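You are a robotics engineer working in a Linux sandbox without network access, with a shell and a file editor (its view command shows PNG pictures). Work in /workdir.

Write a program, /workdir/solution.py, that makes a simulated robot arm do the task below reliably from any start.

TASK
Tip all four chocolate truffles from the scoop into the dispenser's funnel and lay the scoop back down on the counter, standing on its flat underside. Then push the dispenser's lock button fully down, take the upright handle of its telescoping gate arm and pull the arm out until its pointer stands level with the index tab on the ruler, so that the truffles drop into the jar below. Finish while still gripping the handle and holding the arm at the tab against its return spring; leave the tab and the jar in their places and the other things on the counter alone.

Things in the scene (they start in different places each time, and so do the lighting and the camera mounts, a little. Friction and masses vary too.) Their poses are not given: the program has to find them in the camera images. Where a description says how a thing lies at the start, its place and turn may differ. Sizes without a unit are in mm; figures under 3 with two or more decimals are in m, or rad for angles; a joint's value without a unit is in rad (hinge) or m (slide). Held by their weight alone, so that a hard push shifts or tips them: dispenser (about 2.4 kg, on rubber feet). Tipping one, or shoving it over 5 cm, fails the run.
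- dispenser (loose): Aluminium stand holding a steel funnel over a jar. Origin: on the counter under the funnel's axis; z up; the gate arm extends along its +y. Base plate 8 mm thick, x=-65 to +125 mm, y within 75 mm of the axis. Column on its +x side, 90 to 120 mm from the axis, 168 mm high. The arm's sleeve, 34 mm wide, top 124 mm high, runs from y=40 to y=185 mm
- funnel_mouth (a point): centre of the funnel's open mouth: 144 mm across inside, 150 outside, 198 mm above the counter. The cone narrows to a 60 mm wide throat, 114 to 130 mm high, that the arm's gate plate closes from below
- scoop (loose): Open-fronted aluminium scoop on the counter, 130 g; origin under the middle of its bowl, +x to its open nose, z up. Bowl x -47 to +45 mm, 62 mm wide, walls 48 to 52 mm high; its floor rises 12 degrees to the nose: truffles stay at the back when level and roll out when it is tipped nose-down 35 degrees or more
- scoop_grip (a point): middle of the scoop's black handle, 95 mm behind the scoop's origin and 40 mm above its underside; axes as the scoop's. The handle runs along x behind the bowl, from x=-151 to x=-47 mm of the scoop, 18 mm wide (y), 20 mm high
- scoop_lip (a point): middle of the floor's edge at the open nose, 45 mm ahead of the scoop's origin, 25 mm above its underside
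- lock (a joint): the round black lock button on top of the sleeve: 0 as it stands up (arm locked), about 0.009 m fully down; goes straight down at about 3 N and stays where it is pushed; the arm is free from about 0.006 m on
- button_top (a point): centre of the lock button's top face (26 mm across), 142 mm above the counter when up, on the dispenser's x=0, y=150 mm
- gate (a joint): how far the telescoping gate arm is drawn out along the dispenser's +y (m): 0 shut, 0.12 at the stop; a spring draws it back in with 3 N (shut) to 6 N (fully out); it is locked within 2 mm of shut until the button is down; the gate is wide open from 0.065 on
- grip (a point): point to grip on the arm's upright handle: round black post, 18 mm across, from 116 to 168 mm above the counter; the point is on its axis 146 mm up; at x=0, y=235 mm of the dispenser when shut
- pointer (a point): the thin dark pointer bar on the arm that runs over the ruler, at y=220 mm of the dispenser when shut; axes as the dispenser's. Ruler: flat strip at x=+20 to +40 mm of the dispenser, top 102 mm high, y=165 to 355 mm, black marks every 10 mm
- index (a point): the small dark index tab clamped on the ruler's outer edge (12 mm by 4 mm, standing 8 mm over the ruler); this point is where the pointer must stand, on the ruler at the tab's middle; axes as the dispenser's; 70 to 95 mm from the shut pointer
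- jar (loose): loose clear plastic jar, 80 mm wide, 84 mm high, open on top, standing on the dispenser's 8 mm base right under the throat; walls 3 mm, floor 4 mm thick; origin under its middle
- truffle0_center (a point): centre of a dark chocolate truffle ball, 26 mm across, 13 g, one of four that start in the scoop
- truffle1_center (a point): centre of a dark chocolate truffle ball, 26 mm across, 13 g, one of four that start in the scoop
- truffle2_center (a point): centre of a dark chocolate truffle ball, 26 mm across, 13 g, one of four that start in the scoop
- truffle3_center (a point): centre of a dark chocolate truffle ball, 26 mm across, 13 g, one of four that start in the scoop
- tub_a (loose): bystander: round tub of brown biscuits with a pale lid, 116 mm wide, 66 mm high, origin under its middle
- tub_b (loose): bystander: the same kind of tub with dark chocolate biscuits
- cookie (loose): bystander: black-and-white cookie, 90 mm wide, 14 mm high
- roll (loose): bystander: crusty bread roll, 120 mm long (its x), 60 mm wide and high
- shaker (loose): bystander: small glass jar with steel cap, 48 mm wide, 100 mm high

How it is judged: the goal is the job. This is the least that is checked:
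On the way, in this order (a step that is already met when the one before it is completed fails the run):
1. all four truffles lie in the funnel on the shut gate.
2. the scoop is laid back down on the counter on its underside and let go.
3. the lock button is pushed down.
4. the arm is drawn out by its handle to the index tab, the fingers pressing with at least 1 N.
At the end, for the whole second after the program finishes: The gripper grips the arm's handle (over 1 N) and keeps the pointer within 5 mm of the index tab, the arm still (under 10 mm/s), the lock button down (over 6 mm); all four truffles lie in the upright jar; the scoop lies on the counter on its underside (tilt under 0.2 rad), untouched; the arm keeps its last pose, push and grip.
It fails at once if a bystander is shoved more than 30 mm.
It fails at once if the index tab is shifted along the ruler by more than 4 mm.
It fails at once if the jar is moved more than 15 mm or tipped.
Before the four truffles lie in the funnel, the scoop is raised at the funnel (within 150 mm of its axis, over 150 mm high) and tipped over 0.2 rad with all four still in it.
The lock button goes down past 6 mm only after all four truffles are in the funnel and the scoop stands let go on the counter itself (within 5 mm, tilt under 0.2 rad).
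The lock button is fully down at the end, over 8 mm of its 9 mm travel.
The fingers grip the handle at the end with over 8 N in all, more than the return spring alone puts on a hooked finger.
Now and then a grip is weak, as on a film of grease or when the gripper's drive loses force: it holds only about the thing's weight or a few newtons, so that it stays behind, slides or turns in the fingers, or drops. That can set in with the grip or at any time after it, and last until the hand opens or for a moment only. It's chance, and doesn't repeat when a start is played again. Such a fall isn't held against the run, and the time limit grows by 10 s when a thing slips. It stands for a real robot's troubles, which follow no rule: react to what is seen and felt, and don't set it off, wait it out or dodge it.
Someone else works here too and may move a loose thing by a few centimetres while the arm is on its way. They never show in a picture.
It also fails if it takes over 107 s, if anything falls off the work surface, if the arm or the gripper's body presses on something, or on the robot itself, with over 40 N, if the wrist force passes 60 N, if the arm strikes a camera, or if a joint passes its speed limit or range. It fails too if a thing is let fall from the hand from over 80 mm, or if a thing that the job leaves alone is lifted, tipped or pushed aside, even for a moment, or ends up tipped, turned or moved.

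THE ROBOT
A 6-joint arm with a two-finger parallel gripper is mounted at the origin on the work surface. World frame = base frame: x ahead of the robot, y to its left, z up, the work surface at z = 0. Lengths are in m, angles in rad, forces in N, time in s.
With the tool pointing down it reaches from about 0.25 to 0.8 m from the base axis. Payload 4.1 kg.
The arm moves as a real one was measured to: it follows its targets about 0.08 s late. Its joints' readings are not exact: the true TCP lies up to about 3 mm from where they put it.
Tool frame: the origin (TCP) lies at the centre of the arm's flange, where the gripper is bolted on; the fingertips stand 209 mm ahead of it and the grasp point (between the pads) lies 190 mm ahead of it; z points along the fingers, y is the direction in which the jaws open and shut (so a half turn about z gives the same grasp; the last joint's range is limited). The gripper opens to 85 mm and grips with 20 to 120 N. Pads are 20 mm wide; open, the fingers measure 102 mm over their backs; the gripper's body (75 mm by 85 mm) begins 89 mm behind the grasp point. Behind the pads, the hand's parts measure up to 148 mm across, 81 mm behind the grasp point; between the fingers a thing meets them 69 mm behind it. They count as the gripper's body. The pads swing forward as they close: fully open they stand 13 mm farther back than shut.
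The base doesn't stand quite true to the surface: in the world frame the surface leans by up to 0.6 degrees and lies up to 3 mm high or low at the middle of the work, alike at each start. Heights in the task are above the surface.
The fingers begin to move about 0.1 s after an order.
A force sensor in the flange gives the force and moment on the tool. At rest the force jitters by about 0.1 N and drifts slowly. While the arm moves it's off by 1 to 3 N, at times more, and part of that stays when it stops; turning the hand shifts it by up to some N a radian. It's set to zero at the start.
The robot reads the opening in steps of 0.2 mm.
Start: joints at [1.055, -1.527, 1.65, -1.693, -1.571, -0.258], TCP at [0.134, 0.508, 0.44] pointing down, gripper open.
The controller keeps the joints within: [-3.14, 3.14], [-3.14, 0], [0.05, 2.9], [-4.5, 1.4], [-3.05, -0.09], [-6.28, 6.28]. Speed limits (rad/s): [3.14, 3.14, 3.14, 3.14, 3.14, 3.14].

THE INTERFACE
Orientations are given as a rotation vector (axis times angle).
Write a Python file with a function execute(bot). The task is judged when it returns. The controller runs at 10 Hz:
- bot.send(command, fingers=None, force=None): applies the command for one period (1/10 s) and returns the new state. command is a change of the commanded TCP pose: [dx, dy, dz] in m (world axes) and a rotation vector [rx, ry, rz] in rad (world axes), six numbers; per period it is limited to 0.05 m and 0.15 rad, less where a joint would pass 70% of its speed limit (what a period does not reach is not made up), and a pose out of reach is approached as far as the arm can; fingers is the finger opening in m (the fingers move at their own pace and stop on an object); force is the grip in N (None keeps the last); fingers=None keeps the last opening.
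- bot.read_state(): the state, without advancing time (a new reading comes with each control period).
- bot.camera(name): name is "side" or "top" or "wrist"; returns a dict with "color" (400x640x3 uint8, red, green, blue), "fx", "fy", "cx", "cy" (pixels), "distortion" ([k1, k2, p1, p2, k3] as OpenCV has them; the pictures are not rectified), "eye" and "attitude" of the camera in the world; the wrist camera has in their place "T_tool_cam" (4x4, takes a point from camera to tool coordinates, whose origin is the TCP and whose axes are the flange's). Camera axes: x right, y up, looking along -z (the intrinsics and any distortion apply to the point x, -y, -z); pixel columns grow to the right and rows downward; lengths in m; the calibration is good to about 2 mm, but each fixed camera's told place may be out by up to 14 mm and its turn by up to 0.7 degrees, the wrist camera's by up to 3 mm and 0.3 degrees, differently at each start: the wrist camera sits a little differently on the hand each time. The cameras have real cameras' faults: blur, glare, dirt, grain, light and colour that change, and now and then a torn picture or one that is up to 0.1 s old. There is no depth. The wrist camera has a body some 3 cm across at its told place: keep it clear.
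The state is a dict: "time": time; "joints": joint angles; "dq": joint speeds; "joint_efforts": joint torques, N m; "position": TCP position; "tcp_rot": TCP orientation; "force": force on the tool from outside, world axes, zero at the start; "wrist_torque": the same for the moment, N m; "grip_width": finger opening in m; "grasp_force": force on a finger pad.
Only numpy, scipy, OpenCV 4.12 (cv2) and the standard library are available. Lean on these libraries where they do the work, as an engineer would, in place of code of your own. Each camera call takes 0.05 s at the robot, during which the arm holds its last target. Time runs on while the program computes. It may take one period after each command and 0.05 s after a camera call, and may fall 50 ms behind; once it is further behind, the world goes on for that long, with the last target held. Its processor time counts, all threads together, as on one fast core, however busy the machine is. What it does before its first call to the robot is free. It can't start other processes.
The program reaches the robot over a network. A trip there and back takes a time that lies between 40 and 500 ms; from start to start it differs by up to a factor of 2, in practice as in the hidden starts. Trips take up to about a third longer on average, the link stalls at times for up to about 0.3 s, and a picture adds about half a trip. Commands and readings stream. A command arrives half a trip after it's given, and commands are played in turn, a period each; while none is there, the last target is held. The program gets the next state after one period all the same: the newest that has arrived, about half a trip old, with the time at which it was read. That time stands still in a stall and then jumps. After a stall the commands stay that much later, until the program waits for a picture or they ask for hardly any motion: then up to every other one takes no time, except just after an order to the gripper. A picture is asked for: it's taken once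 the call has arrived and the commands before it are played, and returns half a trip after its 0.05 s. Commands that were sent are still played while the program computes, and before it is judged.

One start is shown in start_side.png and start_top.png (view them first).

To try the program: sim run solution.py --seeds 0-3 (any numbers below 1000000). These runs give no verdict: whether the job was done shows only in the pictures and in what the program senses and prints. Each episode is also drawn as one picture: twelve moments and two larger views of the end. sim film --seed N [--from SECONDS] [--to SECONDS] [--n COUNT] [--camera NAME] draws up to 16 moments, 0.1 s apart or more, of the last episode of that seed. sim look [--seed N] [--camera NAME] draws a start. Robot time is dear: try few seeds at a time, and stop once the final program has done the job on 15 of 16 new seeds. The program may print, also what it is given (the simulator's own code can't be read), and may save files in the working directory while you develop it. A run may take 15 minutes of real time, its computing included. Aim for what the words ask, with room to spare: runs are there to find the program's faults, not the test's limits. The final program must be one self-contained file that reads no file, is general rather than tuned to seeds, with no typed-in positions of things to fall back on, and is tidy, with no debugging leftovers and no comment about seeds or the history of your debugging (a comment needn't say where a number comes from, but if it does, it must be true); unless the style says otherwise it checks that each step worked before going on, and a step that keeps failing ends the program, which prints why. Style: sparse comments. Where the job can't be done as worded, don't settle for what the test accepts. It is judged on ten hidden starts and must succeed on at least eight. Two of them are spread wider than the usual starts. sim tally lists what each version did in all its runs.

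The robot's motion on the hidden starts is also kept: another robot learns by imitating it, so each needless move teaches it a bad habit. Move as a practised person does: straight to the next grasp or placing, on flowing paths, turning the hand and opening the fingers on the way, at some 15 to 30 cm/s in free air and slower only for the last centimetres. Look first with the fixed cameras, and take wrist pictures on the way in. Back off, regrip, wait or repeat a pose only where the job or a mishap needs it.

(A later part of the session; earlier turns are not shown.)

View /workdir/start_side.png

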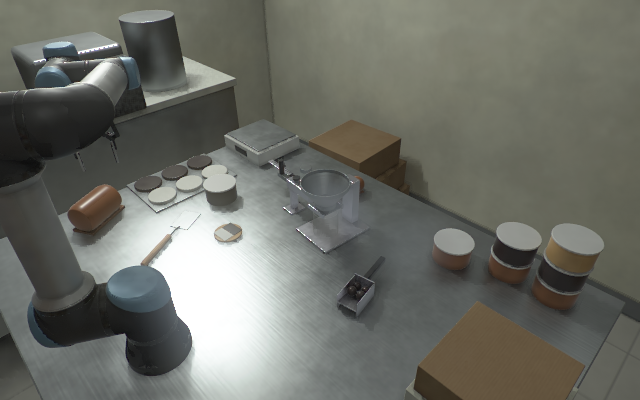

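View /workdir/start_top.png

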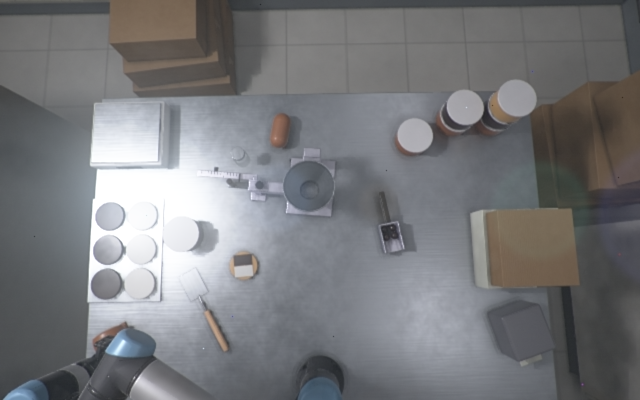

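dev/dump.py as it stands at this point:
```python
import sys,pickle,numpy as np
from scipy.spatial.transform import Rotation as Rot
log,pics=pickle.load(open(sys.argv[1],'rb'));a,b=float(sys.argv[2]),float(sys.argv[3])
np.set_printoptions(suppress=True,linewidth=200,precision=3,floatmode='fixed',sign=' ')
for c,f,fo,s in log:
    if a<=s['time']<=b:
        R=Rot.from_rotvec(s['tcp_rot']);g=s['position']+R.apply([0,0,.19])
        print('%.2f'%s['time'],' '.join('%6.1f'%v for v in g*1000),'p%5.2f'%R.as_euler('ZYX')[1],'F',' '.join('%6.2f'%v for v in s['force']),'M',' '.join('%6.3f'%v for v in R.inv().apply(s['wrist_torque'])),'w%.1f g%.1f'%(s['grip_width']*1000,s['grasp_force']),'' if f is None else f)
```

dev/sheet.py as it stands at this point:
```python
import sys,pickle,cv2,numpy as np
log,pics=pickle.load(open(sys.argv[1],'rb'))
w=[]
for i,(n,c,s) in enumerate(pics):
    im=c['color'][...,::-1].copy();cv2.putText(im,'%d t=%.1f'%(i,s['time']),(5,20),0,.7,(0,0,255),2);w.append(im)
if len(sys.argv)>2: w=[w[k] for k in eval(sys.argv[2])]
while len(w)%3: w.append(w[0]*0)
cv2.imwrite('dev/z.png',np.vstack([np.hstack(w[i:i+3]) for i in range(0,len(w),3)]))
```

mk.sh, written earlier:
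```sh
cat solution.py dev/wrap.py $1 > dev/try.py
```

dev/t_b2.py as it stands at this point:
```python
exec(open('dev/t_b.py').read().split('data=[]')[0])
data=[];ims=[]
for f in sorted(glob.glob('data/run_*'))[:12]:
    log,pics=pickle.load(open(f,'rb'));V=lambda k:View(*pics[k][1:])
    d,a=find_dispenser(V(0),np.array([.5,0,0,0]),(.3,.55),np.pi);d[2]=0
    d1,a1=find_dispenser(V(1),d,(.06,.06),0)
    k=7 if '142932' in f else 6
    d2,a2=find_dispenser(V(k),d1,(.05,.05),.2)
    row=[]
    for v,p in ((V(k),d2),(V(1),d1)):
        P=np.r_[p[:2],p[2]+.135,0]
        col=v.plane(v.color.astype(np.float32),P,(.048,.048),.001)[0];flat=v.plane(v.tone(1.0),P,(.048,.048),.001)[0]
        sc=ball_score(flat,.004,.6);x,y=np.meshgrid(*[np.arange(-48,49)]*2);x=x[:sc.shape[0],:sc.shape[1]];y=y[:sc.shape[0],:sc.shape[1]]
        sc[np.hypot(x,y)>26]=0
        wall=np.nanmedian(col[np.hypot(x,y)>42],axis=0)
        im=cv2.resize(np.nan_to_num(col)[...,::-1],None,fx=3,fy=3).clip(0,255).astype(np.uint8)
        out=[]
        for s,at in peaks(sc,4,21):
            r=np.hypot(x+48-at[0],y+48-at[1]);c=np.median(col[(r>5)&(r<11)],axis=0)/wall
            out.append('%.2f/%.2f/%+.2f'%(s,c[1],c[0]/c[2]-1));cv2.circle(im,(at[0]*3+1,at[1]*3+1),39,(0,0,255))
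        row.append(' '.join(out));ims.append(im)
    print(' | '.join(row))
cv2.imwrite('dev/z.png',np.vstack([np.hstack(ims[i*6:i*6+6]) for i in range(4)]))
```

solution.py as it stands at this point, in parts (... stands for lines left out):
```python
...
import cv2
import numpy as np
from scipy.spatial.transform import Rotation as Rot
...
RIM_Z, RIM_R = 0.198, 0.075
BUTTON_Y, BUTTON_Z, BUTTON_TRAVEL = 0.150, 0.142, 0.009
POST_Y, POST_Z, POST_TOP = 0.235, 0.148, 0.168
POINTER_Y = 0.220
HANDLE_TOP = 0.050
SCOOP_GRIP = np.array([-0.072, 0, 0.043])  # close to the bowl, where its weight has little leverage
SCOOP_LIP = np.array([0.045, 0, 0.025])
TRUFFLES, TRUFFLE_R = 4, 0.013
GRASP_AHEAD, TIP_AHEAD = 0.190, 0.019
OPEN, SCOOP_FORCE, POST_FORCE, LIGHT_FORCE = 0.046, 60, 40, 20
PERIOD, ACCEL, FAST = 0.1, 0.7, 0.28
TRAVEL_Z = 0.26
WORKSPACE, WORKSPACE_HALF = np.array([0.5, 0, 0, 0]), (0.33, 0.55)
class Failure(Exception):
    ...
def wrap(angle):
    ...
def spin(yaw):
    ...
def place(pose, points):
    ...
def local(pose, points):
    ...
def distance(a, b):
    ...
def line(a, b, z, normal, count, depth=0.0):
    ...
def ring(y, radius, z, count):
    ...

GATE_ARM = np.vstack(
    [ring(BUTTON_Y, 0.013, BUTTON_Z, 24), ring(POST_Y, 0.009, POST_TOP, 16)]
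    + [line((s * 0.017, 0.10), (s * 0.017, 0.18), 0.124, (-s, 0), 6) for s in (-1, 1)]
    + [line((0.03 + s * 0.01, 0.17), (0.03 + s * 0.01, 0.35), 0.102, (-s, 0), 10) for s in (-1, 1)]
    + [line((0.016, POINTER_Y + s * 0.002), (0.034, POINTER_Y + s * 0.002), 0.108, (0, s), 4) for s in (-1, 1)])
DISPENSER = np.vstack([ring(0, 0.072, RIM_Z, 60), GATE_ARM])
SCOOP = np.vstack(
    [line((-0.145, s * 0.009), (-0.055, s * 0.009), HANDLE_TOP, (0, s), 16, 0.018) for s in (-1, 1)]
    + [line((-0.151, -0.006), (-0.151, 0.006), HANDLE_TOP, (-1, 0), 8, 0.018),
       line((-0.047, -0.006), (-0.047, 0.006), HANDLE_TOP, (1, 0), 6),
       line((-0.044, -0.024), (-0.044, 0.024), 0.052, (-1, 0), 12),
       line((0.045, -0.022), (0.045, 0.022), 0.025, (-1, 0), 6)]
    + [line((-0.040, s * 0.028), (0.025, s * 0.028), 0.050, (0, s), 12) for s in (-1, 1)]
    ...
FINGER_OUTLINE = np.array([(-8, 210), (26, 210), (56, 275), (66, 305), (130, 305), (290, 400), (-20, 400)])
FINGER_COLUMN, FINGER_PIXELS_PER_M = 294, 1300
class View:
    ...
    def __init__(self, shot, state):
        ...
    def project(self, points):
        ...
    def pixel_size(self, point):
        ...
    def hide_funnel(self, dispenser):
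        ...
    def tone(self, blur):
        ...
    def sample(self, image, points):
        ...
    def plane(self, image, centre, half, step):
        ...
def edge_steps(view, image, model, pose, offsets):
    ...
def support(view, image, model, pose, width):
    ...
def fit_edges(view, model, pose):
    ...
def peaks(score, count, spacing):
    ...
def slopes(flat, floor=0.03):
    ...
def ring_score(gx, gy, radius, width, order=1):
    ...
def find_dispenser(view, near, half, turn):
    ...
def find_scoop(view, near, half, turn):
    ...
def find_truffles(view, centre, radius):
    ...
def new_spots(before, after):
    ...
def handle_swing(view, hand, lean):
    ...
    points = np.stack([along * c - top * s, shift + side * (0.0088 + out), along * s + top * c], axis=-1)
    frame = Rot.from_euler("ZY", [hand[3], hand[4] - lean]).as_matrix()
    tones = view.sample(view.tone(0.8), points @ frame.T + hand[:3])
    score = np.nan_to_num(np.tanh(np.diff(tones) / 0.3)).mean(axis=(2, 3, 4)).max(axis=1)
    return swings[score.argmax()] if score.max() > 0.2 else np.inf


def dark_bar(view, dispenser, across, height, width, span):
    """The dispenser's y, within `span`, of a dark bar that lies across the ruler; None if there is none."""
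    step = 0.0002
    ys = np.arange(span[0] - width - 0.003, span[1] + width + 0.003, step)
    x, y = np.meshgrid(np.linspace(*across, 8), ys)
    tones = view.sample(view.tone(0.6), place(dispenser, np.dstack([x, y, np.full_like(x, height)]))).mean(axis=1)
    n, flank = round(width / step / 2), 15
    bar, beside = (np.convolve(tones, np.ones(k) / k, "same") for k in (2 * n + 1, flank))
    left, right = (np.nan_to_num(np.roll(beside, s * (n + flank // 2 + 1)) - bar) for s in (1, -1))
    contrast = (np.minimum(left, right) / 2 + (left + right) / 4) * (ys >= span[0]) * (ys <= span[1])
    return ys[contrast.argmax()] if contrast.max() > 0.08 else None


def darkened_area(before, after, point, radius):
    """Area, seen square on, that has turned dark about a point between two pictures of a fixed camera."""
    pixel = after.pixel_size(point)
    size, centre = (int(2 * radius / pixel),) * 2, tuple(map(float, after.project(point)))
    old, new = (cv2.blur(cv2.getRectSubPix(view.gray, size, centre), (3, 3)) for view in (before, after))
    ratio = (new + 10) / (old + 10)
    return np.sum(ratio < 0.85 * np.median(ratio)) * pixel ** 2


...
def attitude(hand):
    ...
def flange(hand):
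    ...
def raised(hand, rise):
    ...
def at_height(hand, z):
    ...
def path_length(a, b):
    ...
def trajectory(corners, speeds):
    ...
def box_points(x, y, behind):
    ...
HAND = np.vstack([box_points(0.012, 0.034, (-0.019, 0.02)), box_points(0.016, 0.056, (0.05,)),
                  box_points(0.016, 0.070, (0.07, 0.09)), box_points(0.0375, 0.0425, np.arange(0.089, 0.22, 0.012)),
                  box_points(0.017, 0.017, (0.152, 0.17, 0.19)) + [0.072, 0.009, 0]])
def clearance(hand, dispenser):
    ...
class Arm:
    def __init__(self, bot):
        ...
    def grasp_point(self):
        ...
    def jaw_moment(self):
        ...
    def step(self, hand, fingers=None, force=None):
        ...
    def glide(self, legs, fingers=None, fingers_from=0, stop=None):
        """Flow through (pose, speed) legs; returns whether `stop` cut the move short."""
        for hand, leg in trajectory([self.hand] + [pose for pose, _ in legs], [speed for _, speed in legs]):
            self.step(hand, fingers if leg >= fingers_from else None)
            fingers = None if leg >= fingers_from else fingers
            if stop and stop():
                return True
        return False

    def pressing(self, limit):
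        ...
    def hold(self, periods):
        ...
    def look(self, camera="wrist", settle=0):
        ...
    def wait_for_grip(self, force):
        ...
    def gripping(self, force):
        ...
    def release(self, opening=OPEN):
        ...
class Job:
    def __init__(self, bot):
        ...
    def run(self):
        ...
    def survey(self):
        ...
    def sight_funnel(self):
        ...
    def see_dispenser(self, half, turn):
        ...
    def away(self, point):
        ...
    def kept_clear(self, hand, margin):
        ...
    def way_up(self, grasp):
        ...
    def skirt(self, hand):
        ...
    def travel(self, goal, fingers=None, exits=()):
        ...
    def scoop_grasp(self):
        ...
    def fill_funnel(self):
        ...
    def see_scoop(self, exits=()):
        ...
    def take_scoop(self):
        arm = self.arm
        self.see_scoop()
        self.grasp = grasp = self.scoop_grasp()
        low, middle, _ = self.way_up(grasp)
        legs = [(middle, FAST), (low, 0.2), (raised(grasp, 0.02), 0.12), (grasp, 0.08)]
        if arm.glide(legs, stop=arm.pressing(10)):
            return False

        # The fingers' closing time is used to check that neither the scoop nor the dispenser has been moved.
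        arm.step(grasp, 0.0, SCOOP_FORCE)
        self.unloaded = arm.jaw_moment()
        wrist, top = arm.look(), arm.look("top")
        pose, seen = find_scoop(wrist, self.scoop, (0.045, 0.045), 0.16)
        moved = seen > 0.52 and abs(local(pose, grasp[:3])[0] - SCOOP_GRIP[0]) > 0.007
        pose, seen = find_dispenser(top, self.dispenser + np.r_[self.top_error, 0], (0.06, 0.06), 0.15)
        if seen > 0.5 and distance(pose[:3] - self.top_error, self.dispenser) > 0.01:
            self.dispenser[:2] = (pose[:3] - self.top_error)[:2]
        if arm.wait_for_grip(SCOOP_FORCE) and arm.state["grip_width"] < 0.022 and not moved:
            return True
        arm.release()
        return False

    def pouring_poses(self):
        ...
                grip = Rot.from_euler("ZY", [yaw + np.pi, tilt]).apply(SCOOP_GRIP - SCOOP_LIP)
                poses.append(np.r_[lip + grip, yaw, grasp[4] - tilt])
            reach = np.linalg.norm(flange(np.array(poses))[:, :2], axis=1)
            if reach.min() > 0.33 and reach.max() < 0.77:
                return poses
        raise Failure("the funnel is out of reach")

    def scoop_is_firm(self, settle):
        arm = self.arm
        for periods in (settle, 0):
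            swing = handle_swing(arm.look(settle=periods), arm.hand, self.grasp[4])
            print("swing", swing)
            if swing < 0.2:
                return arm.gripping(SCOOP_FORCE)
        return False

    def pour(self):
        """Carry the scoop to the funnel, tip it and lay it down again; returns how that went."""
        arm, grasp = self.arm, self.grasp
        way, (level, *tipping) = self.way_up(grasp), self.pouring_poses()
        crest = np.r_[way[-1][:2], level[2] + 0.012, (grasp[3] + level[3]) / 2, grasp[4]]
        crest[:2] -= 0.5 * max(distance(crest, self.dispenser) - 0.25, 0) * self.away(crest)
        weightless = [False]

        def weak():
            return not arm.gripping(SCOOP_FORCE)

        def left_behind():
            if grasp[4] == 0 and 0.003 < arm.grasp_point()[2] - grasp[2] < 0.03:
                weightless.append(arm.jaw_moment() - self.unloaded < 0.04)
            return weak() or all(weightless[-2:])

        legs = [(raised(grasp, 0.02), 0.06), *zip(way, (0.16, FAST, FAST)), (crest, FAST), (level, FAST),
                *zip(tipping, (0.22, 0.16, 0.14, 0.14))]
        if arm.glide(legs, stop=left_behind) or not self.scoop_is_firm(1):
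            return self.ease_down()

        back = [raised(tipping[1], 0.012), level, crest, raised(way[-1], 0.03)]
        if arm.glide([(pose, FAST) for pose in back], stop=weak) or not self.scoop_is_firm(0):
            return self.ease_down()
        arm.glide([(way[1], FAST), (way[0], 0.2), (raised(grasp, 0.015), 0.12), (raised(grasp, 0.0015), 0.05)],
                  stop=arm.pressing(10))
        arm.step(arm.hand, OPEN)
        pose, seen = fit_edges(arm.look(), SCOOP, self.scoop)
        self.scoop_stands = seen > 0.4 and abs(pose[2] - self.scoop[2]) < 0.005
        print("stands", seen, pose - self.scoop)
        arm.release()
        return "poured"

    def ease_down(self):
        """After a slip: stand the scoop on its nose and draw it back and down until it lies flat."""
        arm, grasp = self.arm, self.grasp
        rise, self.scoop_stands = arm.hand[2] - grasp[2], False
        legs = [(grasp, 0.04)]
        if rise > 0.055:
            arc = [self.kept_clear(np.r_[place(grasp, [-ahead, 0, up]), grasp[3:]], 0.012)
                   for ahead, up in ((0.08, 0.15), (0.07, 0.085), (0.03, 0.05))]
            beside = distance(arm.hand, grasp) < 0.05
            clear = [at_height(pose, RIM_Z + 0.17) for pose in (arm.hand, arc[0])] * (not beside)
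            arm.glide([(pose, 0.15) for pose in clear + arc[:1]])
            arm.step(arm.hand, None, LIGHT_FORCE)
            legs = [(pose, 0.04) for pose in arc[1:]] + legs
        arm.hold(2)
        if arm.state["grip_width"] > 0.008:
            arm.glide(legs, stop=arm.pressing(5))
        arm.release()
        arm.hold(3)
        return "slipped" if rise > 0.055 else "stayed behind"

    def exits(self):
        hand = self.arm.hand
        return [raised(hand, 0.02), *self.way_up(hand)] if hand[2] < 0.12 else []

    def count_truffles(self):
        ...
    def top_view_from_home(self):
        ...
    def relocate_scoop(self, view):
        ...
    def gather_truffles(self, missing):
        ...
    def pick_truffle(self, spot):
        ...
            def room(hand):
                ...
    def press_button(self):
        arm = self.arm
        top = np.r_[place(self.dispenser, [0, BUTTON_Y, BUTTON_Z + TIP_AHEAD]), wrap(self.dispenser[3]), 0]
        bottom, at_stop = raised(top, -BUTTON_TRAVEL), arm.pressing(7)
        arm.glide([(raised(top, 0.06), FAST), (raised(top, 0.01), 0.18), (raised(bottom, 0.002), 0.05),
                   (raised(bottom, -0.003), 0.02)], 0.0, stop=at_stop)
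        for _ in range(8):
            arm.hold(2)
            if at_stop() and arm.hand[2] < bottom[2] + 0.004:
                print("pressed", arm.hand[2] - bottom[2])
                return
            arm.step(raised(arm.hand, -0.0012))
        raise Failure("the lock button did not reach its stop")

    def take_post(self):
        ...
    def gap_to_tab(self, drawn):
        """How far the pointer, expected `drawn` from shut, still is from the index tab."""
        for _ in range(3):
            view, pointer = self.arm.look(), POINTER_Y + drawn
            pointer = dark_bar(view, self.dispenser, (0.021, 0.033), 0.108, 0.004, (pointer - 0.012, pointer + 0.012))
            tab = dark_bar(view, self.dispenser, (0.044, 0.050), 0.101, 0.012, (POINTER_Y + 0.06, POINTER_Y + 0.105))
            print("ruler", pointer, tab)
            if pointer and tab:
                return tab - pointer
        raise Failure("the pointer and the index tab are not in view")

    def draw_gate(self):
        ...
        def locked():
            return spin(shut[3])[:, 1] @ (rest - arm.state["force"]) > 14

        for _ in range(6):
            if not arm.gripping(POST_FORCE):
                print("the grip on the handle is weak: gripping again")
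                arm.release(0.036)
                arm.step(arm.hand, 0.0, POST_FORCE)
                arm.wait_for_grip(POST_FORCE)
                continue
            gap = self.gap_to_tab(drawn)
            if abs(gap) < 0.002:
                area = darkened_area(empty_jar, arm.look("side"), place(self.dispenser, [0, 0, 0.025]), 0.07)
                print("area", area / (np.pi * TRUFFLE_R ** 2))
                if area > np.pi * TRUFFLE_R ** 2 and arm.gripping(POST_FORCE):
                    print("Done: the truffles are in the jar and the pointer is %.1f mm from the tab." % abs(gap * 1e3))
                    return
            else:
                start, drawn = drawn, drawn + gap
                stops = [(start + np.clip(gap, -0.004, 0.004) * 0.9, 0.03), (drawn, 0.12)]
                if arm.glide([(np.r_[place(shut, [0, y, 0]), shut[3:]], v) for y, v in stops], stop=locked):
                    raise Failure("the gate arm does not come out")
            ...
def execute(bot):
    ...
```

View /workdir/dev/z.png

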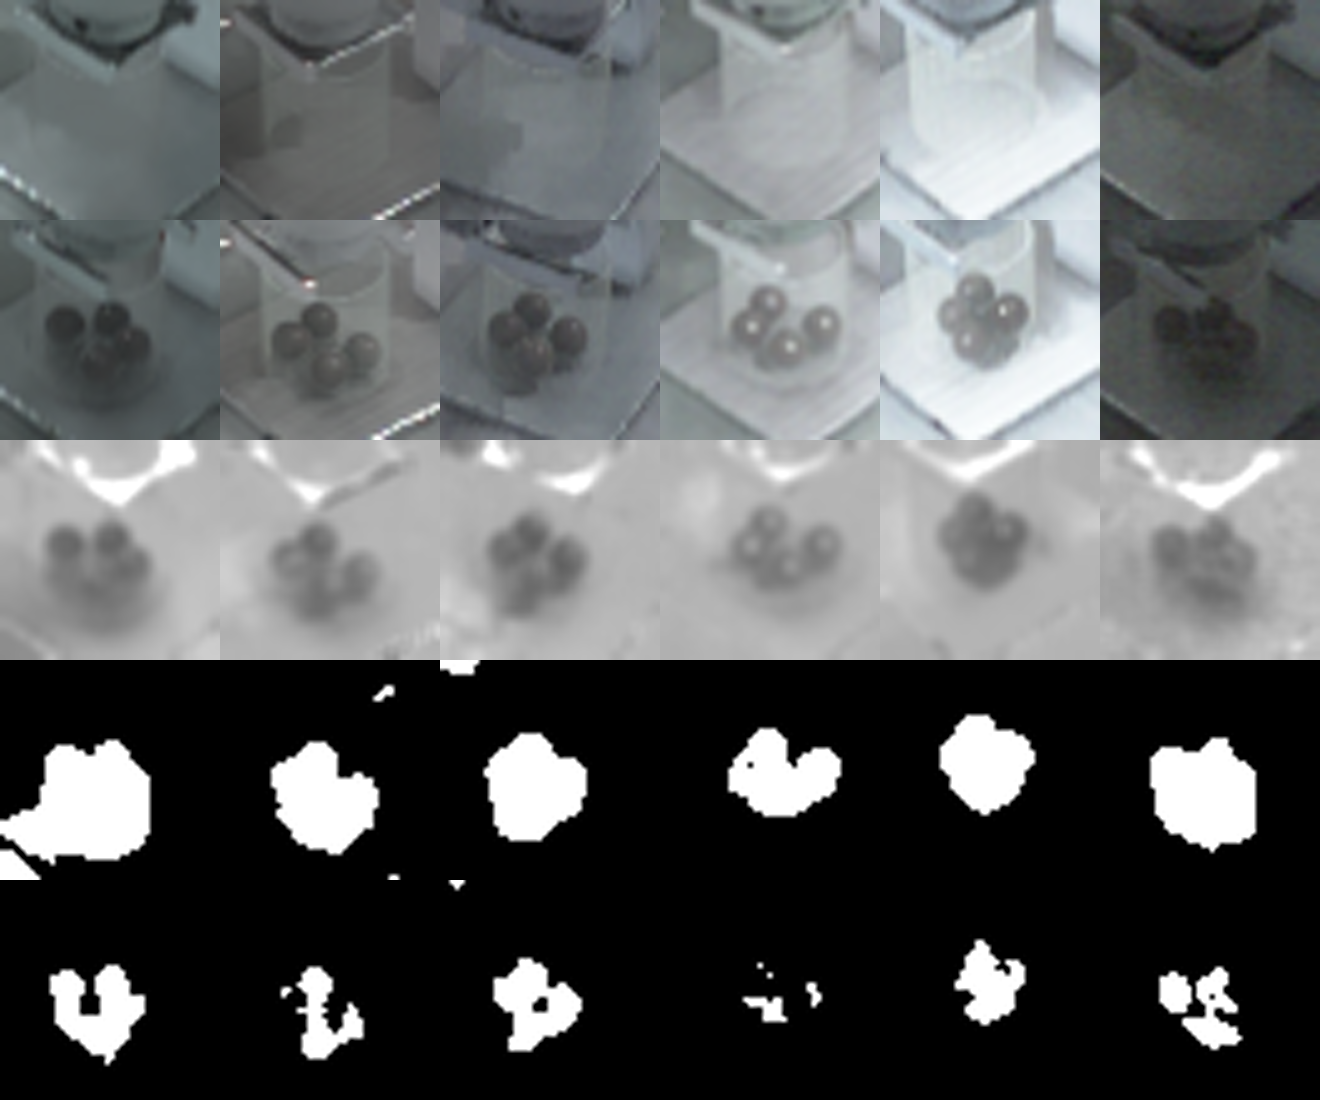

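```bash
cd /workdir; python3 - <<'E'
s=open('solution.py').read()
a=s.index("        bottom, at_stop = raised(top");b=s.index('        raise Failure("the lock button did not')
s=s[:a]+'''        touching, at_stop, free_z = arm.pressing(2), arm.pressing(7), [top[2] + 0.006]

        def pushed_through():
            """Readings come late, so the push ends a known way after the first touch, before the stop is felt."""
            if not touching():
                free_z.append(min(arm.grasp_point()[2], free_z[0]))
            return at_stop() or arm.hand[2] < free_z[-1] - BUTTON_TRAVEL - 0.003

        arm.glide([(raised(top, 0.06), FAST), (raised(top, 0.012), 0.18), (raised(top, 0.002), 0.04),
                   (raised(top, -BUTTON_TRAVEL - 0.01), 0.018)], 0.0, stop=pushed_through)
        for _ in range(6):
            arm.hold(2)
            if at_stop() and arm.hand[2] < top[2] - 0.005:
                print("pressed", arm.hand[2] - top[2], _)
                return
            arm.step(raised(arm.hand, -0.0015))
'''+s[b:]
s=s.replace('''                start, drawn = drawn, drawn + gap
                stops = [(start + np.clip(gap, -0.004, 0.004) * 0.9, 0.03), (drawn, 0.12)]
                if arm.glide([(np.r_[place(shut, [0, y, 0]), shut[3:]], v) for y, v in stops], stop=locked):
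''','''                drawn += 1.01 * gap  # the fingers give a little under the spring
                if arm.glide([(np.r_[place(shut, [0, drawn, 0]), shut[3:]], 0.2)], stop=locked):
''').replace("if area > np.pi * TRUFFLE_R ** 2 and","if area > 2 * np.pi * TRUFFLE_R ** 2 and")
open('solution.py','w').write(s)
E
sh dev/mk.sh; sim run dev/try.py --seeds 19-22 | grep -v drawn; sim tally | tail -2
```

```text
seed 19: ran (24.74 s, 0.12 s of it while the program computed)
  peaks (forces smoothed over 0.04 s; joint_speed as a share of its limit): {'wrist_N': 16.65, 'joint_speed': 0.39}
  printed:
    swing 5.551115123125783e-17
    swing 0.040000000000000036
    stands 0.7375431 [ 0.00045293  0.00340651  0.0005964  -0.01559907]
    pour: poured
    count 4
    pressed -0.012808078724214939 0
    ruler 0.2224000000000006 0.3205999999999939
    ruler 0.3219819999999908 0.29899999999999627
    ruler 0.2991701799999963 0.2985999999999963
    area 5.425260749452692
    Done: the truffles are in the jar and the pointer is 0.6 mm from the tab.
    LOG /workdir/data/run_152043_111.pkl
seed 20: ran (24.9 s, 0.13 s of it while the program computed)
  peaks (forces smoothed over 0.04 s; joint_speed as a share of its limit): {'wrist_N': 11.41, 'joint_speed': 0.34}
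  printed:
    swing 0.1200000000000001
    swing 0.08000000000000007
    stands 0.7538229 [-1.46828847e-05 -4.75088194e-04  8.86254746e-04  1.11148598e-03]
    pour: poured
    count 4
    pressed -0.012782047839863253 0
    ruler 0.2224000000000006 0.3069999999999954
    ruler 0.30764599999999237 0.3077999999999953
    area 4.215313199006472
    Done: the truffles are in the jar and the pointer is 0.2 mm from the tab.
    LOG /workdir/data/run_152038_243.pkl
seed 21: ran (28.45 s, 0.13 s of it while the program computed)
  peaks (forces smoothed over 0.04 s; joint_speed as a share of its limit): {'wrist_N': 28.17, 'joint_speed': 0.4}
  printed:
    pour: stayed behind
    swing 0.040000000000000036
    swing 0.040000000000000036
    stands 0.7989981391213157 [ 4.17592584e-05  9.38761588e-04  4.88359998e-04 -8.00528305e-03]
    pour: poured
    count 4
    pressed -0.012804633445602454 0
    ruler 0.22060000000000055 0.31379999999999464
    ruler 0.3141319999999919 0.31479999999999453
    area 6.783461499124527
    Done: the truffles are in the jar and the pointer is 0.7 mm from the tab.
    LOG /workdir/data/run_152123_158.pkl
seed 22: ran (24.63 s, 0.17 s of it while the program computed)
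  peaks (forces smoothed over 0.04 s; joint_speed as a share of its limit): {'wrist_N': 12.93, 'joint_speed': 0.44}
  printed:
    swing 0.040000000000000036
    swing 0.08000000000000007
    stands 0.82783145 [-2.88150915e-04  3.08644155e-05  5.58823333e-04 -2.71397305e-03]
    pour: poured
    count 4
    pressed -0.010777973999547524 1
    ruler 0.22040000000000054 0.29119999999999713
    ruler 0.29150799999999444 0.29199999999999704
    area 6.8334398139551595
    Done: the truffles are in the jar and the pointer is 0.5 mm from the tab.
    LOG /workdir/data/run_152039_601.pkl
4 run
version 10, dev/try.py: 4 runs, on seeds 19-22; peak wrist force 28 N, highest fall 79 mm, largest shift of a thing to be left alone 2 mm
The program as it stands hasn't run.
```

```bash
cd /workdir; python3 dev/dump.py data/run_152123_158.pkl 6.5 9.6; python3 dev/sheet.py data/run_152043_111.pkl "[7,8,9,10,11,12]"; sim film --seed 21 --from 6.9 --to 9.3 --n 16 --camera wrist
```

View /workdir/dev/z.png

```text
6.99  521.5 -171.5   44.5 p-0.00 F  -0.18  -2.32  -0.75 M  0.061  0.008 -0.078 w17.2 g15.3 
7.10  521.4 -171.4   44.6 p 0.00 F   0.14  -2.37  -1.45 M  0.069  0.043 -0.071 w17.4 g10.2 
7.20  521.4 -171.4   46.9 p 0.00 F   0.41  -2.02   0.27 M  0.068 -0.098 -0.062 w15.4 g34.5 
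7.30  521.4 -171.4   47.5 p 0.00 F   0.87  -1.89  -2.08 M  0.048  0.085 -0.058 w13.8 g65.4 
7.38  521.4 -171.4   47.4 p 0.00 F   0.76  -2.07  -1.33 M  0.060  0.076 -0.049 w13.8 g65.4 
7.50  521.8 -171.5   46.5 p-0.00 F   0.06   0.14  14.54 M  1.048 -0.504 -0.021 w13.8 g67.0 0.046
7.60  522.3 -171.7   46.0 p-0.00 F  -1.99   2.65  28.43 M  1.893 -1.388  0.028 w13.8 g68.4 
7.70  522.4 -171.8   45.9 p-0.00 F  -0.86  -1.39  17.26 M  0.578 -0.739 -0.009 w16.3 g30.2 
7.80  521.5 -171.4   44.5 p-0.00 F   0.56  -2.14   0.63 M  0.066 -0.050 -0.054 w31.0 g0.0 
7.90  521.4 -171.4   44.3 p-0.00 F   0.74  -2.03   0.54 M  0.051 -0.029 -0.052 w45.3 g0.0 
7.99  521.4 -171.4   44.3 p 0.00 F   0.79  -1.84   0.37 M  0.047 -0.038 -0.051 w45.9 g0.0 
8.10  521.4 -171.4   44.3 p 0.00 F   0.66  -1.91   0.41 M  0.056 -0.016 -0.056 w45.9 g0.0 
8.20  521.4 -171.4   44.3 p 0.00 F   0.72  -1.75   0.57 M  0.044 -0.030 -0.047 w45.9 g0.0 
8.29  521.4 -171.4   44.2 p 0.00 F   0.88  -1.96   0.48 M  0.054 -0.023 -0.049 w45.9 g0.0 0.046
8.39  521.4 -171.4   44.2 p 0.00 F   0.80  -1.98   0.53 M  0.040 -0.016 -0.057 w45.9 g0.0 
8.50  521.3 -171.4   46.7 p 0.00 F   0.58  -2.71   0.04 M  0.038 -0.001 -0.064 w45.9 g0.0 
8.60  521.3 -171.4   54.0 p 0.00 F   0.77  -2.84  -0.95 M  0.023  0.026 -0.078 w45.9 g0.0 
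8.70  521.3 -171.4   67.8 p 0.00 F   1.19  -2.55  -1.65 M  0.043  0.014 -0.083 w45.9 g0.0 
8.78  521.3 -171.4   84.9 p 0.00 F   0.34  -2.08  -2.42 M  0.042  0.020 -0.081 w45.9 g0.0 
8.90  521.6 -171.5  112.9 p 0.00 F   0.01  -2.37   0.67 M  0.050 -0.018 -0.056 w45.9 g0.0 
9.00  521.7 -171.6  133.1 p-0.00 F   0.50  -2.15   0.54 M  0.038 -0.006 -0.061 w45.9 g0.0 
9.10  521.6 -171.6  145.9 p-0.00 F   0.40  -2.92   0.26 M  0.052 -0.009 -0.066 w45.9 g0.0 
9.49  521.4 -171.4  154.3 p-0.00 F   0.80  -2.12   0.08 M  0.050 -0.005 -0.060 w45.9 g0.0 
9.59  521.5 -171.5  154.1 p-0.00 F   0.70  -2.28   0.50 M  0.041 -0.009 -0.074 w45.9 g0.0 
picture: /workdir/pics/part_2_21.png
```

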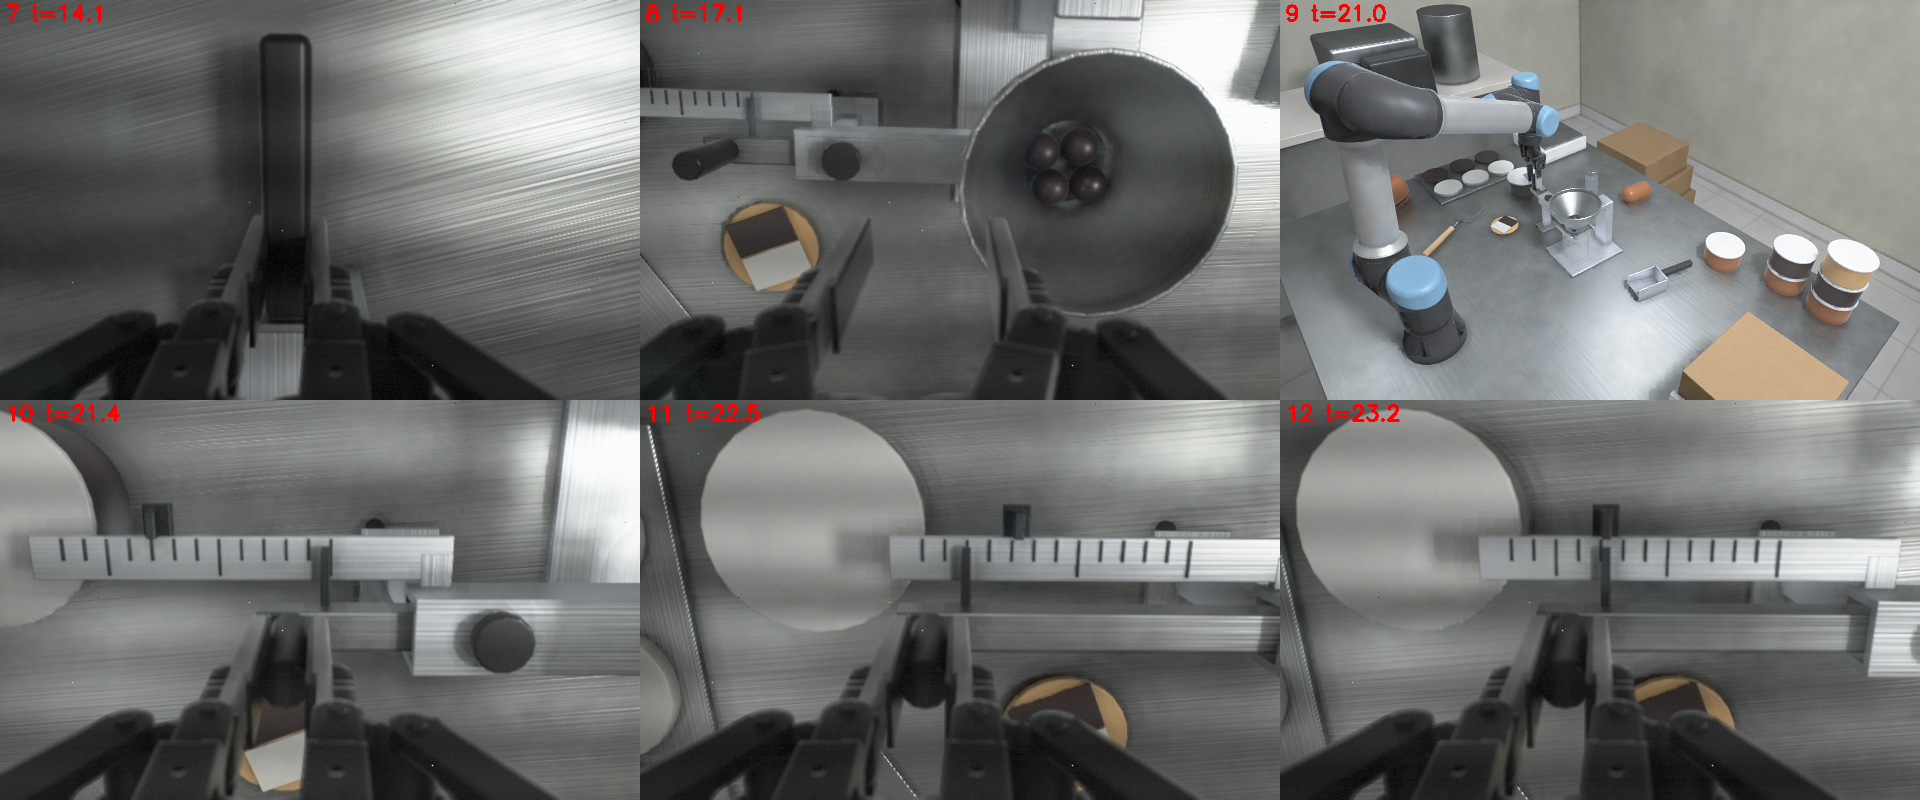

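```bash
cd /workdir; python3 - <<'E'
s=open('solution.py').read()
a=s.index("def dark_bar(");b=s.index("def darkened_area")
s=s[:a]+'''def find_on_ruler(view, dispenser, model, low, high):
    """The dispenser's y, between two limits, at which an edge model fits best; None if it fits nowhere."""
    ys, image = np.arange(low, high, 0.0002), view.tone(0.8)
    points = model[:, None, :3] + model[:, None, 3:6] * np.array([[-0.0012], [0.0012]])
    tones = view.sample(image, place(dispenser, points + np.outer(ys, [0, 1, 0])[:, None, None]))
    sides = np.nan_to_num(np.tanh(np.diff(tones) / 0.4)).reshape(len(ys), -1, 6).mean(axis=2)
    score = np.convolve(sides.mean(axis=1) + sides.min(axis=1), np.ones(5) / 10, "same")
    return ys[score.argmax()] if score.max() > 0.12 else None


'''+s[b:]
s=s.replace('''SCOOP = np.vstack(''','''POINTER = np.vstack([line((0.021, s * 0.002), (0.033, s * 0.002), 0.108, (0, s), 6) for s in (-1, 1)])
TAB = np.vstack([line((0.044, s * 0.006), (0.051, s * 0.006), 0.101, (0, s), 6) for s in (-1, 1)]
                + [line((0.054, -0.005), (0.054, 0.005), 0.101, (1, 0), 6)])
SCOOP = np.vstack(''')
s=s.replace('''            view, pointer = self.arm.look(), POINTER_Y + drawn
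            pointer = dark_bar(view, self.dispenser, (0.021, 0.033), 0.108, 0.004, (pointer - 0.012, pointer + 0.012))
            tab = dark_bar(view, self.dispenser, (0.044, 0.050), 0.101, 0.012, (POINTER_Y + 0.06, POINTER_Y + 0.105))
''','''            view, expected = self.arm.look(), POINTER_Y + drawn
            pointer = find_on_ruler(view, self.dispenser, POINTER, expected - 0.009, expected + 0.009)
            tab = find_on_ruler(view, self.dispenser, TAB, POINTER_Y + 0.058, POINTER_Y + 0.107)
''')
s=s.replace('''returns whether `stop` cut the move short."""''','''returns the legs that are left if `stop` cuts the move short."""''').replace("                return True\n        return False\n\n    def pressing","                return legs[leg:]\n        return []\n\n    def pressing")
a=s.index("    def scoop_is_firm");b=s.index("    def exits")
s=s[:a]+'''    def scoop_is_firm(self, settle):
        arm = self.arm
        for periods in (settle, 0):
            swing = handle_swing(arm.look(settle=periods), arm.hand, self.grasp[4])
            print("swing", swing)
            if swing < 0.24:
                return arm.gripping(SCOOP_FORCE)
        return False

    def carry(self, legs, settle):
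        """Move the scoop, halting to look if the grip falters; returns whether it is still held as it was taken."""
        arm, grasp, weightless = self.arm, self.grasp, [False]

        def faltering():
            if grasp[4] == 0 and 0.003 < arm.grasp_point()[2] - grasp[2] < 0.03:
                weightless.append(arm.jaw_moment() - self.unloaded < 0.04)
            return not arm.gripping(SCOOP_FORCE) or all(weightless[-2:])

        while legs := arm.glide(legs, stop=faltering):
            if all(weightless[-2:]) or arm.hand[2] - grasp[2] < 0.03 or not self.scoop_is_firm(2):
                return False
        return self.scoop_is_firm(settle)

    def pour(self):
        """Carry the scoop to the funnel, tip it and lay it down again; returns how that went."""
        arm, grasp = self.arm, self.grasp
        way, (level, *tipping) = self.way_up(grasp), self.pouring_poses()
        crest = np.r_[way[-1][:2], level[2] + 0.012, (grasp[3] + level[3]) / 2, grasp[4]]
        crest[:2] -= 0.5 * max(distance(crest, self.dispenser) - 0.25, 0) * self.away(crest)
        there = [(raised(grasp, 0.02), 0.06), *zip(way, (0.16, FAST, FAST)), (crest, FAST), (level, FAST),
                 *zip(tipping, (0.22, 0.16, 0.14, 0.14))]
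        back = [(pose, FAST) for pose in (raised(tipping[1], 0.012), level, crest, raised(way[-1], 0.03))]
        if not (self.carry(there, 1) and self.carry(back, 1)):
            return self.ease_down()
        arm.glide([(way[1], FAST), (way[0], 0.2), (raised(grasp, 0.015), 0.12), (raised(grasp, 0.002), 0.05)],
                  stop=arm.pressing(10))
        arm.step(arm.hand, OPEN)
        pose, seen = fit_edges(arm.look(), SCOOP, self.scoop)
        self.scoop_stands = seen > 0.4 and abs(pose[2] - self.scoop[2]) < 0.005
        print("stands", seen, pose - self.scoop)
        arm.release()
        return "poured"

    def ease_down(self):
        """After a slip: stand the scoop on its nose and draw it back and down until it lies flat."""
        arm, grasp = self.arm, self.grasp
        rise, self.scoop_stands = arm.hand[2] - grasp[2], False
        legs = [(raised(grasp, min(rise, 0.008)), 0.03)]
        if rise > 0.055:
            arc = [self.kept_clear(np.r_[place(grasp, [-ahead, 0, up]), grasp[3:]], 0.012)
                   for ahead, up in ((0.08, 0.15), (0.07, 0.085), (0.03, 0.05))]
            overhead = [at_height(pose, RIM_Z + 0.17) for pose in (arm.hand, arc[0])]
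            arm.glide([(pose, 0.15) for pose in (overhead if distance(arm.hand, grasp) > 0.05 else []) + arc[:1]])
            legs = [(pose, 0.04) for pose in arc[1:]] + legs
        arm.step(arm.hand, None, LIGHT_FORCE)
        if arm.state["grip_width"] > 0.008:
            arm.glide(legs, stop=arm.pressing(5))
        arm.release()
        return "slipped" if rise > 0.055 else "stayed behind"

'''+s[b:]
open('solution.py','w').write(s)
E
cat > dev/t_r.py <<'E'
import sys,time,pickle,glob;sys.path.insert(0,'.')
import solution
from solution import *
src=open('solution.py').read();a=src.index('def find_on_ruler');b=src.index('def darkened_area')
exec(src[a:b].replace("return ys[score.argmax()] if score.max() > 0.12 else None","return '%.1f(%.2f/%.2f)'%(1000*ys[score.argmax()],score.max(),score[abs(ys-ys[score.argmax()])>.004].max())"))
for f in sorted(glob.glob('data/run_*')):
    log,pics=pickle.load(open(f,'rb'));V=lambda k:View(*pics[k][1:])
    def z(p): return p[2]['position'][2]
    g=[s['grasp_force'] for c,fi,fo,s in log]
    dips=[(round(log[i][3]['time'],1),round(g[i])) for i in range(3,len(g)-1) if g[i-1]>35 and g[i]<33 and all(l[1] is None for l in log[i-5:i+1])]
    K=[i for i,p in enumerate(pics) if p[0]=='wrist' and .33<z(p)<.35 and p[2]['grasp_force']>20 and p[2]['time']>18]
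    if pics[-1][0]!='side': print(f,dips);continue
    d,a=find_dispenser(V(0),WORKSPACE,WORKSPACE_HALF,np.pi);d[2]=0
    k=[i for i,p in enumerate(pics) if p[0]=='wrist' and z(p)>.45 and p[2]['grasp_force']<5][-1]
    d2,a2=find_dispenser(V(k),d,(.05,.05),.2);out=[]
    for k in K:
        e=local(d2,pics[k][2]['position'])[1]-.015
        out+=[find_on_ruler(V(k),d2,POINTER,e-.009,e+.009),find_on_ruler(V(k),d2,TAB,.278,.327)]
    print(f,dips,' '.join(out))
E
python3 dev/t_r.py
```

```text
data/run_142932_716.pkl [] 220.5(0.66/0.17) 303.2(0.86/0.18) 301.9(0.63/0.22) 303.4(0.77/0.03)
data/run_144260_945.pkl [] 220.4(0.39/0.06) 297.0(0.23/0.09) 295.9(0.30/0.14) 297.4(0.24/0.00)
data/run_144275_39.pkl [] 220.0(0.51/0.20) 307.8(0.36/0.18) 304.1(0.34/0.03) 308.4(0.50/0.02)
data/run_144288_411.pkl [] 221.6(0.18/0.05) 303.2(0.66/0.14) 302.4(0.27/-0.02) 303.6(0.89/0.04)
data/run_144292_22.pkl [] 219.8(0.41/-0.00) 290.8(0.77/0.16) 288.7(0.43/-0.03) 291.0(0.76/0.17)
data/run_144766_454.pkl []
data/run_144784_107.pkl []
data/run_144792_134.pkl []
data/run_144798_107.pkl []
data/run_145013_357.pkl []
data/run_145029_51.pkl []
data/run_145050_54.pkl []
data/run_145064_253.pkl []
data/run_149640_253.pkl []
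data/run_149658_898.pkl []
data/run_149661_796.pkl []
data/run_150075_39.pkl []
data/run_150076_945.pkl []
data/run_150083_411.pkl []
data/run_150094_22.pkl []
data/run_150665_820.pkl [] 220.0(0.43/0.18) 312.6(0.26/0.01) 311.6(0.49/0.41) 313.4(0.32/0.08)
data/run_150676_446.pkl [] 224.4(0.50/0.02) 301.0(0.80/0.16) 300.7(0.53/0.22) 302.0(0.79/0.02)
data/run_150685_556.pkl [] 221.4(0.38/0.05) 301.4(0.31/0.03) 299.6(0.33/0.04) 301.8(0.25/0.05)
data/run_151024_649.pkl [] 221.8(0.52/0.05) 292.4(0.16/0.02) 291.3(0.50/0.18) 292.8(0.24/0.04)
data/run_151085_428.pkl [] 221.1(0.71/0.03) 301.4(0.21/0.07) 300.9(0.73/0.14) 303.0(0.31/0.03) 303.3(0.73/0.27) 303.4(0.31/0.04)
data/run_151128_923.pkl [] 221.1(0.51/0.05) 308.2(0.17/-0.00) 309.0(0.47/0.05) 309.0(0.29/0.07)
data/run_152038_243.pkl [] 222.2(0.57/0.02) 307.0(0.50/0.03) 307.9(0.35/0.24) 308.0(0.49/0.04)
data/run_152039_601.pkl [] 220.4(0.90/0.01) 291.2(0.33/0.04) 291.6(0.86/0.18) 291.6(0.33/0.04)
data/run_152043_111.pkl [] 222.5(0.49/0.12) 320.2(0.14/0.12) 321.6(0.59/0.32) 299.0(0.20/0.00) 299.1(0.53/0.23) 298.6(0.34/0.05)
data/run_152123_158.pkl [] 220.7(0.93/-0.01) 314.0(0.32/0.07) 313.7(0.64/0.54) 314.8(0.34/-0.01)
```

```bash
cd /workdir; cat > dev/t_r2.py <<'E'
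import sys,time,pickle,glob;sys.path.insert(0,'.')
from solution import *
data=[]
for f in sorted(glob.glob('data/run_*')):
    log,pics=pickle.load(open(f,'rb'));V=lambda k:View(*pics[k][1:])
    def z(p): return p[2]['position'][2]
    K=[i for i,p in enumerate(pics) if p[0]=='wrist' and .33<z(p)<.35 and p[2]['grasp_force']>20 and p[2]['time']>18]
    if pics[-1][0]!='side': continue
    d,a=find_dispenser(V(0),WORKSPACE,WORKSPACE_HALF,np.pi);d[2]=0
    k=[i for i,p in enumerate(pics) if p[0]=='wrist' and z(p)>.45 and p[2]['grasp_force']<5][-1]
    d2,a2=find_dispenser(V(k),d,(.05,.05),.2)
    data.append((f,d2,[pics[k] for k in (K[0],K[-1])]))
pickle.dump(data,open('dev/ruler.pkl','wb'))
ims=[]
for f,d2,P in data:
    yt=find_on_ruler(View(*P[1][1:]),d2,TAB,.278,.327);row=[]
    for p in P:
        v=View(*p[1:]);y,x=np.meshgrid(yt+np.arange(-.024,.024,.00025),np.arange(.062,.012,-.00025))
        im=cv2.remap(p[1]['color'],v.project(place(d2,np.dstack([x,y,x*0+.101]))),None,cv2.INTER_CUBIC)[...,::-1].copy()
        im[::5,96]=(0,0,255);im[32,::5]=(0,0,255);row.append(im)
    ims.append(np.hstack(row))
while len(ims)%4: ims.append(ims[0]*0)
cv2.imwrite('dev/z.png',np.vstack([np.hstack(ims[i:i+4]) for i in range(0,len(ims),4)]))
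E
python3 dev/t_r2.py
```

View /workdir/dev/z.png

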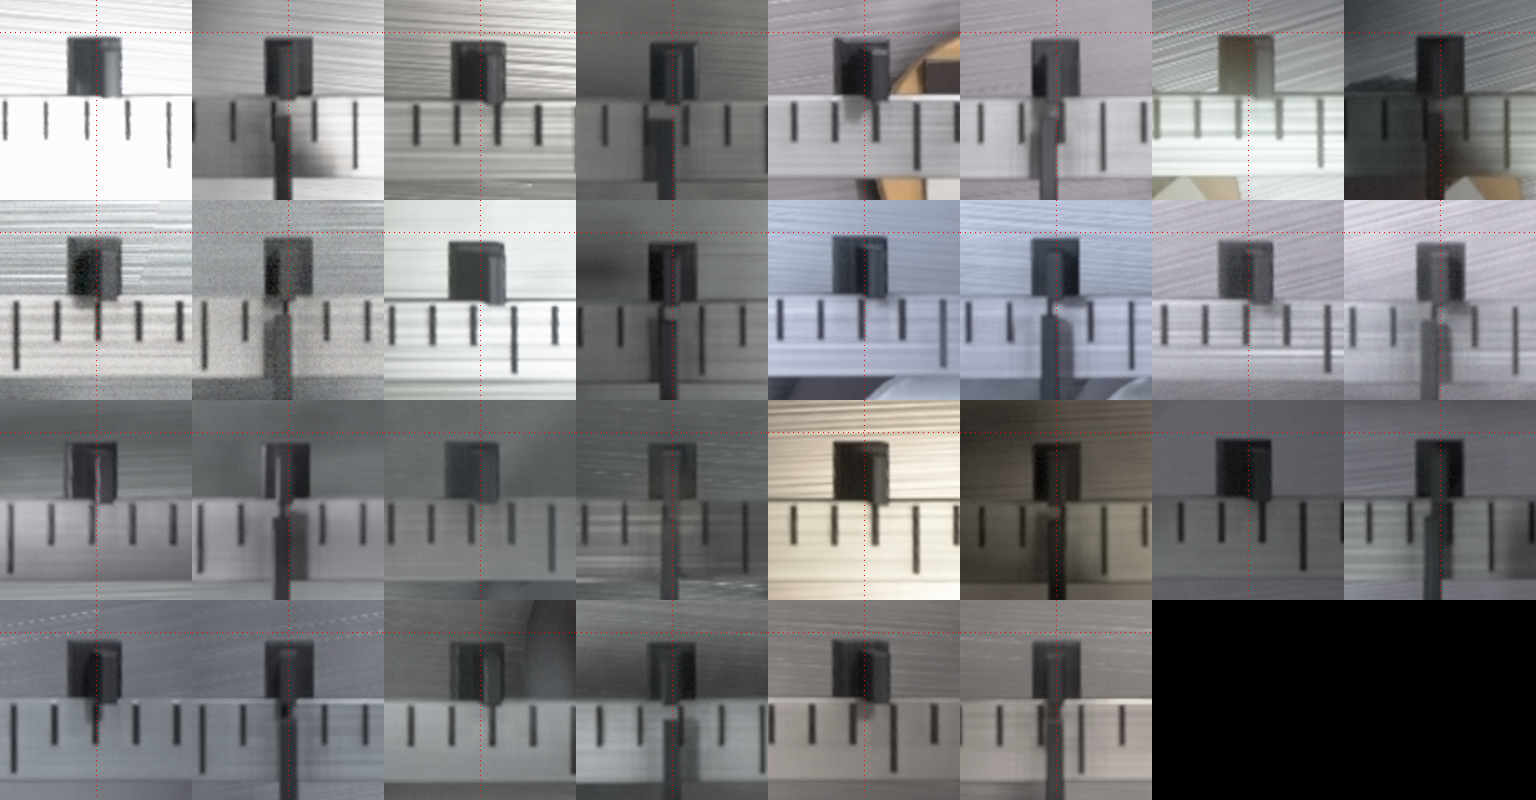

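```bash
cd /workdir; python3 - <<'E'
s=open('solution.py').read()
a=s.index("POINTER = np.vstack");b=s.index("SCOOP = np.vstack")
s=s[:a]+'''POINTER = np.vstack([line((0.013, s * 0.002), (0.028, s * 0.002), 0.108, (0, s), 6) for s in (-1, 1)])
TAB = np.vstack([line((0.042, s * 0.0063), (0.049, s * 0.0063), 0.101, (0, s), 6) for s in (-1, 1)]
                + [line((0.052, -0.0045), (0.052, 0.0045), 0.101, (1, 0), 6)])
'''+s[b:]
s=s.replace("np.array([[-0.0012], [0.0012]])","np.array([[-0.0016], [0.0016]])").replace("return ys[score.argmax()] if score.max() > 0.12 else None","return ys[score.argmax()] if score.max() > 0.12 else None")
s=s.replace("np.ones(5) / 10","np.ones(9) / 18")
open('solution.py','w').write(s)
E
cat > dev/t_r.py <<'E'
import sys,time,pickle,glob;sys.path.insert(0,'.')
from solution import *
src=open('solution.py').read();a=src.index('def find_on_ruler');b=src.index('def darkened_area')
exec(src[a:b].replace("return ys[score.argmax()] if score.max() > 0.12 else None","return '%.1f(%.2f/%.2f)'%(1000*ys[score.argmax()],score.max(),score[abs(ys-ys[score.argmax()])>.004].max())"))
for f,d2,P in pickle.load(open('dev/ruler.pkl','rb')):
    out=[]
    for p in P:
        e=local(d2,p[2]['position'])[1]-.015;v=View(*p[1:])
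        out+=['e%.1f'%(e*1000),find_on_ruler(v,d2,POINTER,e-.009,e+.009),find_on_ruler(v,d2,TAB,.278,.327)]
    print(' '.join(out))
E
python3 dev/t_r.py
```

```text
e220.9 220.7(0.78/-0.02) 303.2(0.93/0.20) e302.7 302.1(0.78/-0.01) 303.4(0.96/0.05)
e220.8 220.0(0.54/-0.06) 297.2(0.91/0.11) e296.5 295.9(0.53/-0.09) 297.2(0.86/0.11)
e220.8 220.2(0.56/-0.01) 308.0(0.60/0.16) e306.5 305.7(0.58/-0.14) 308.0(0.95/0.04)
e220.8 222.4(0.53/-0.07) 303.2(0.75/0.16) e300.2 302.8(0.50/0.03) 303.6(0.88/0.04)
e220.8 219.8(0.44/-0.05) 290.8(0.91/0.14) e289.9 288.7(0.42/-0.06) 291.0(0.93/0.06)
e221.2 219.4(0.57/0.02) 312.6(0.91/0.13) e314.4 311.6(0.63/0.25) 313.4(0.93/0.11)
e220.8 224.6(0.67/-0.12) 301.0(0.89/0.15) e297.3 300.5(0.41/-0.00) 301.8(0.95/0.07)
e220.8 221.6(0.56/-0.11) 301.4(0.92/0.12) e299.8 300.2(0.50/-0.04) 301.8(0.95/0.13)
e220.8 221.8(0.61/-0.06) 292.4(0.82/0.12) e290.5 291.3(0.65/0.01) 292.8(0.76/0.11)
e220.9 221.1(0.71/-0.04) 301.6(0.85/0.10) e303.1 303.1(0.77/0.11) 303.4(0.85/0.13)
e220.9 221.1(0.65/-0.03) 308.4(0.94/0.13) e309.0 309.0(0.63/-0.07) 309.0(0.88/0.02)
e220.8 221.8(0.75/-0.09) 307.0(0.92/0.10) e306.1 307.1(0.65/-0.06) 307.8(0.95/0.11)
e220.8 220.4(0.91/-0.03) 291.4(0.90/0.15) e292.2 291.6(0.90/0.02) 291.8(0.93/0.06)
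e220.9 222.9(0.44/-0.05) 298.8(0.45/0.14) e296.7 298.9(0.50/0.07) 298.8(0.67/0.14)
e220.9 220.7(0.90/-0.05) 314.0(0.77/0.16) e314.9 314.3(0.78/0.22) 314.8(0.93/0.06)
```

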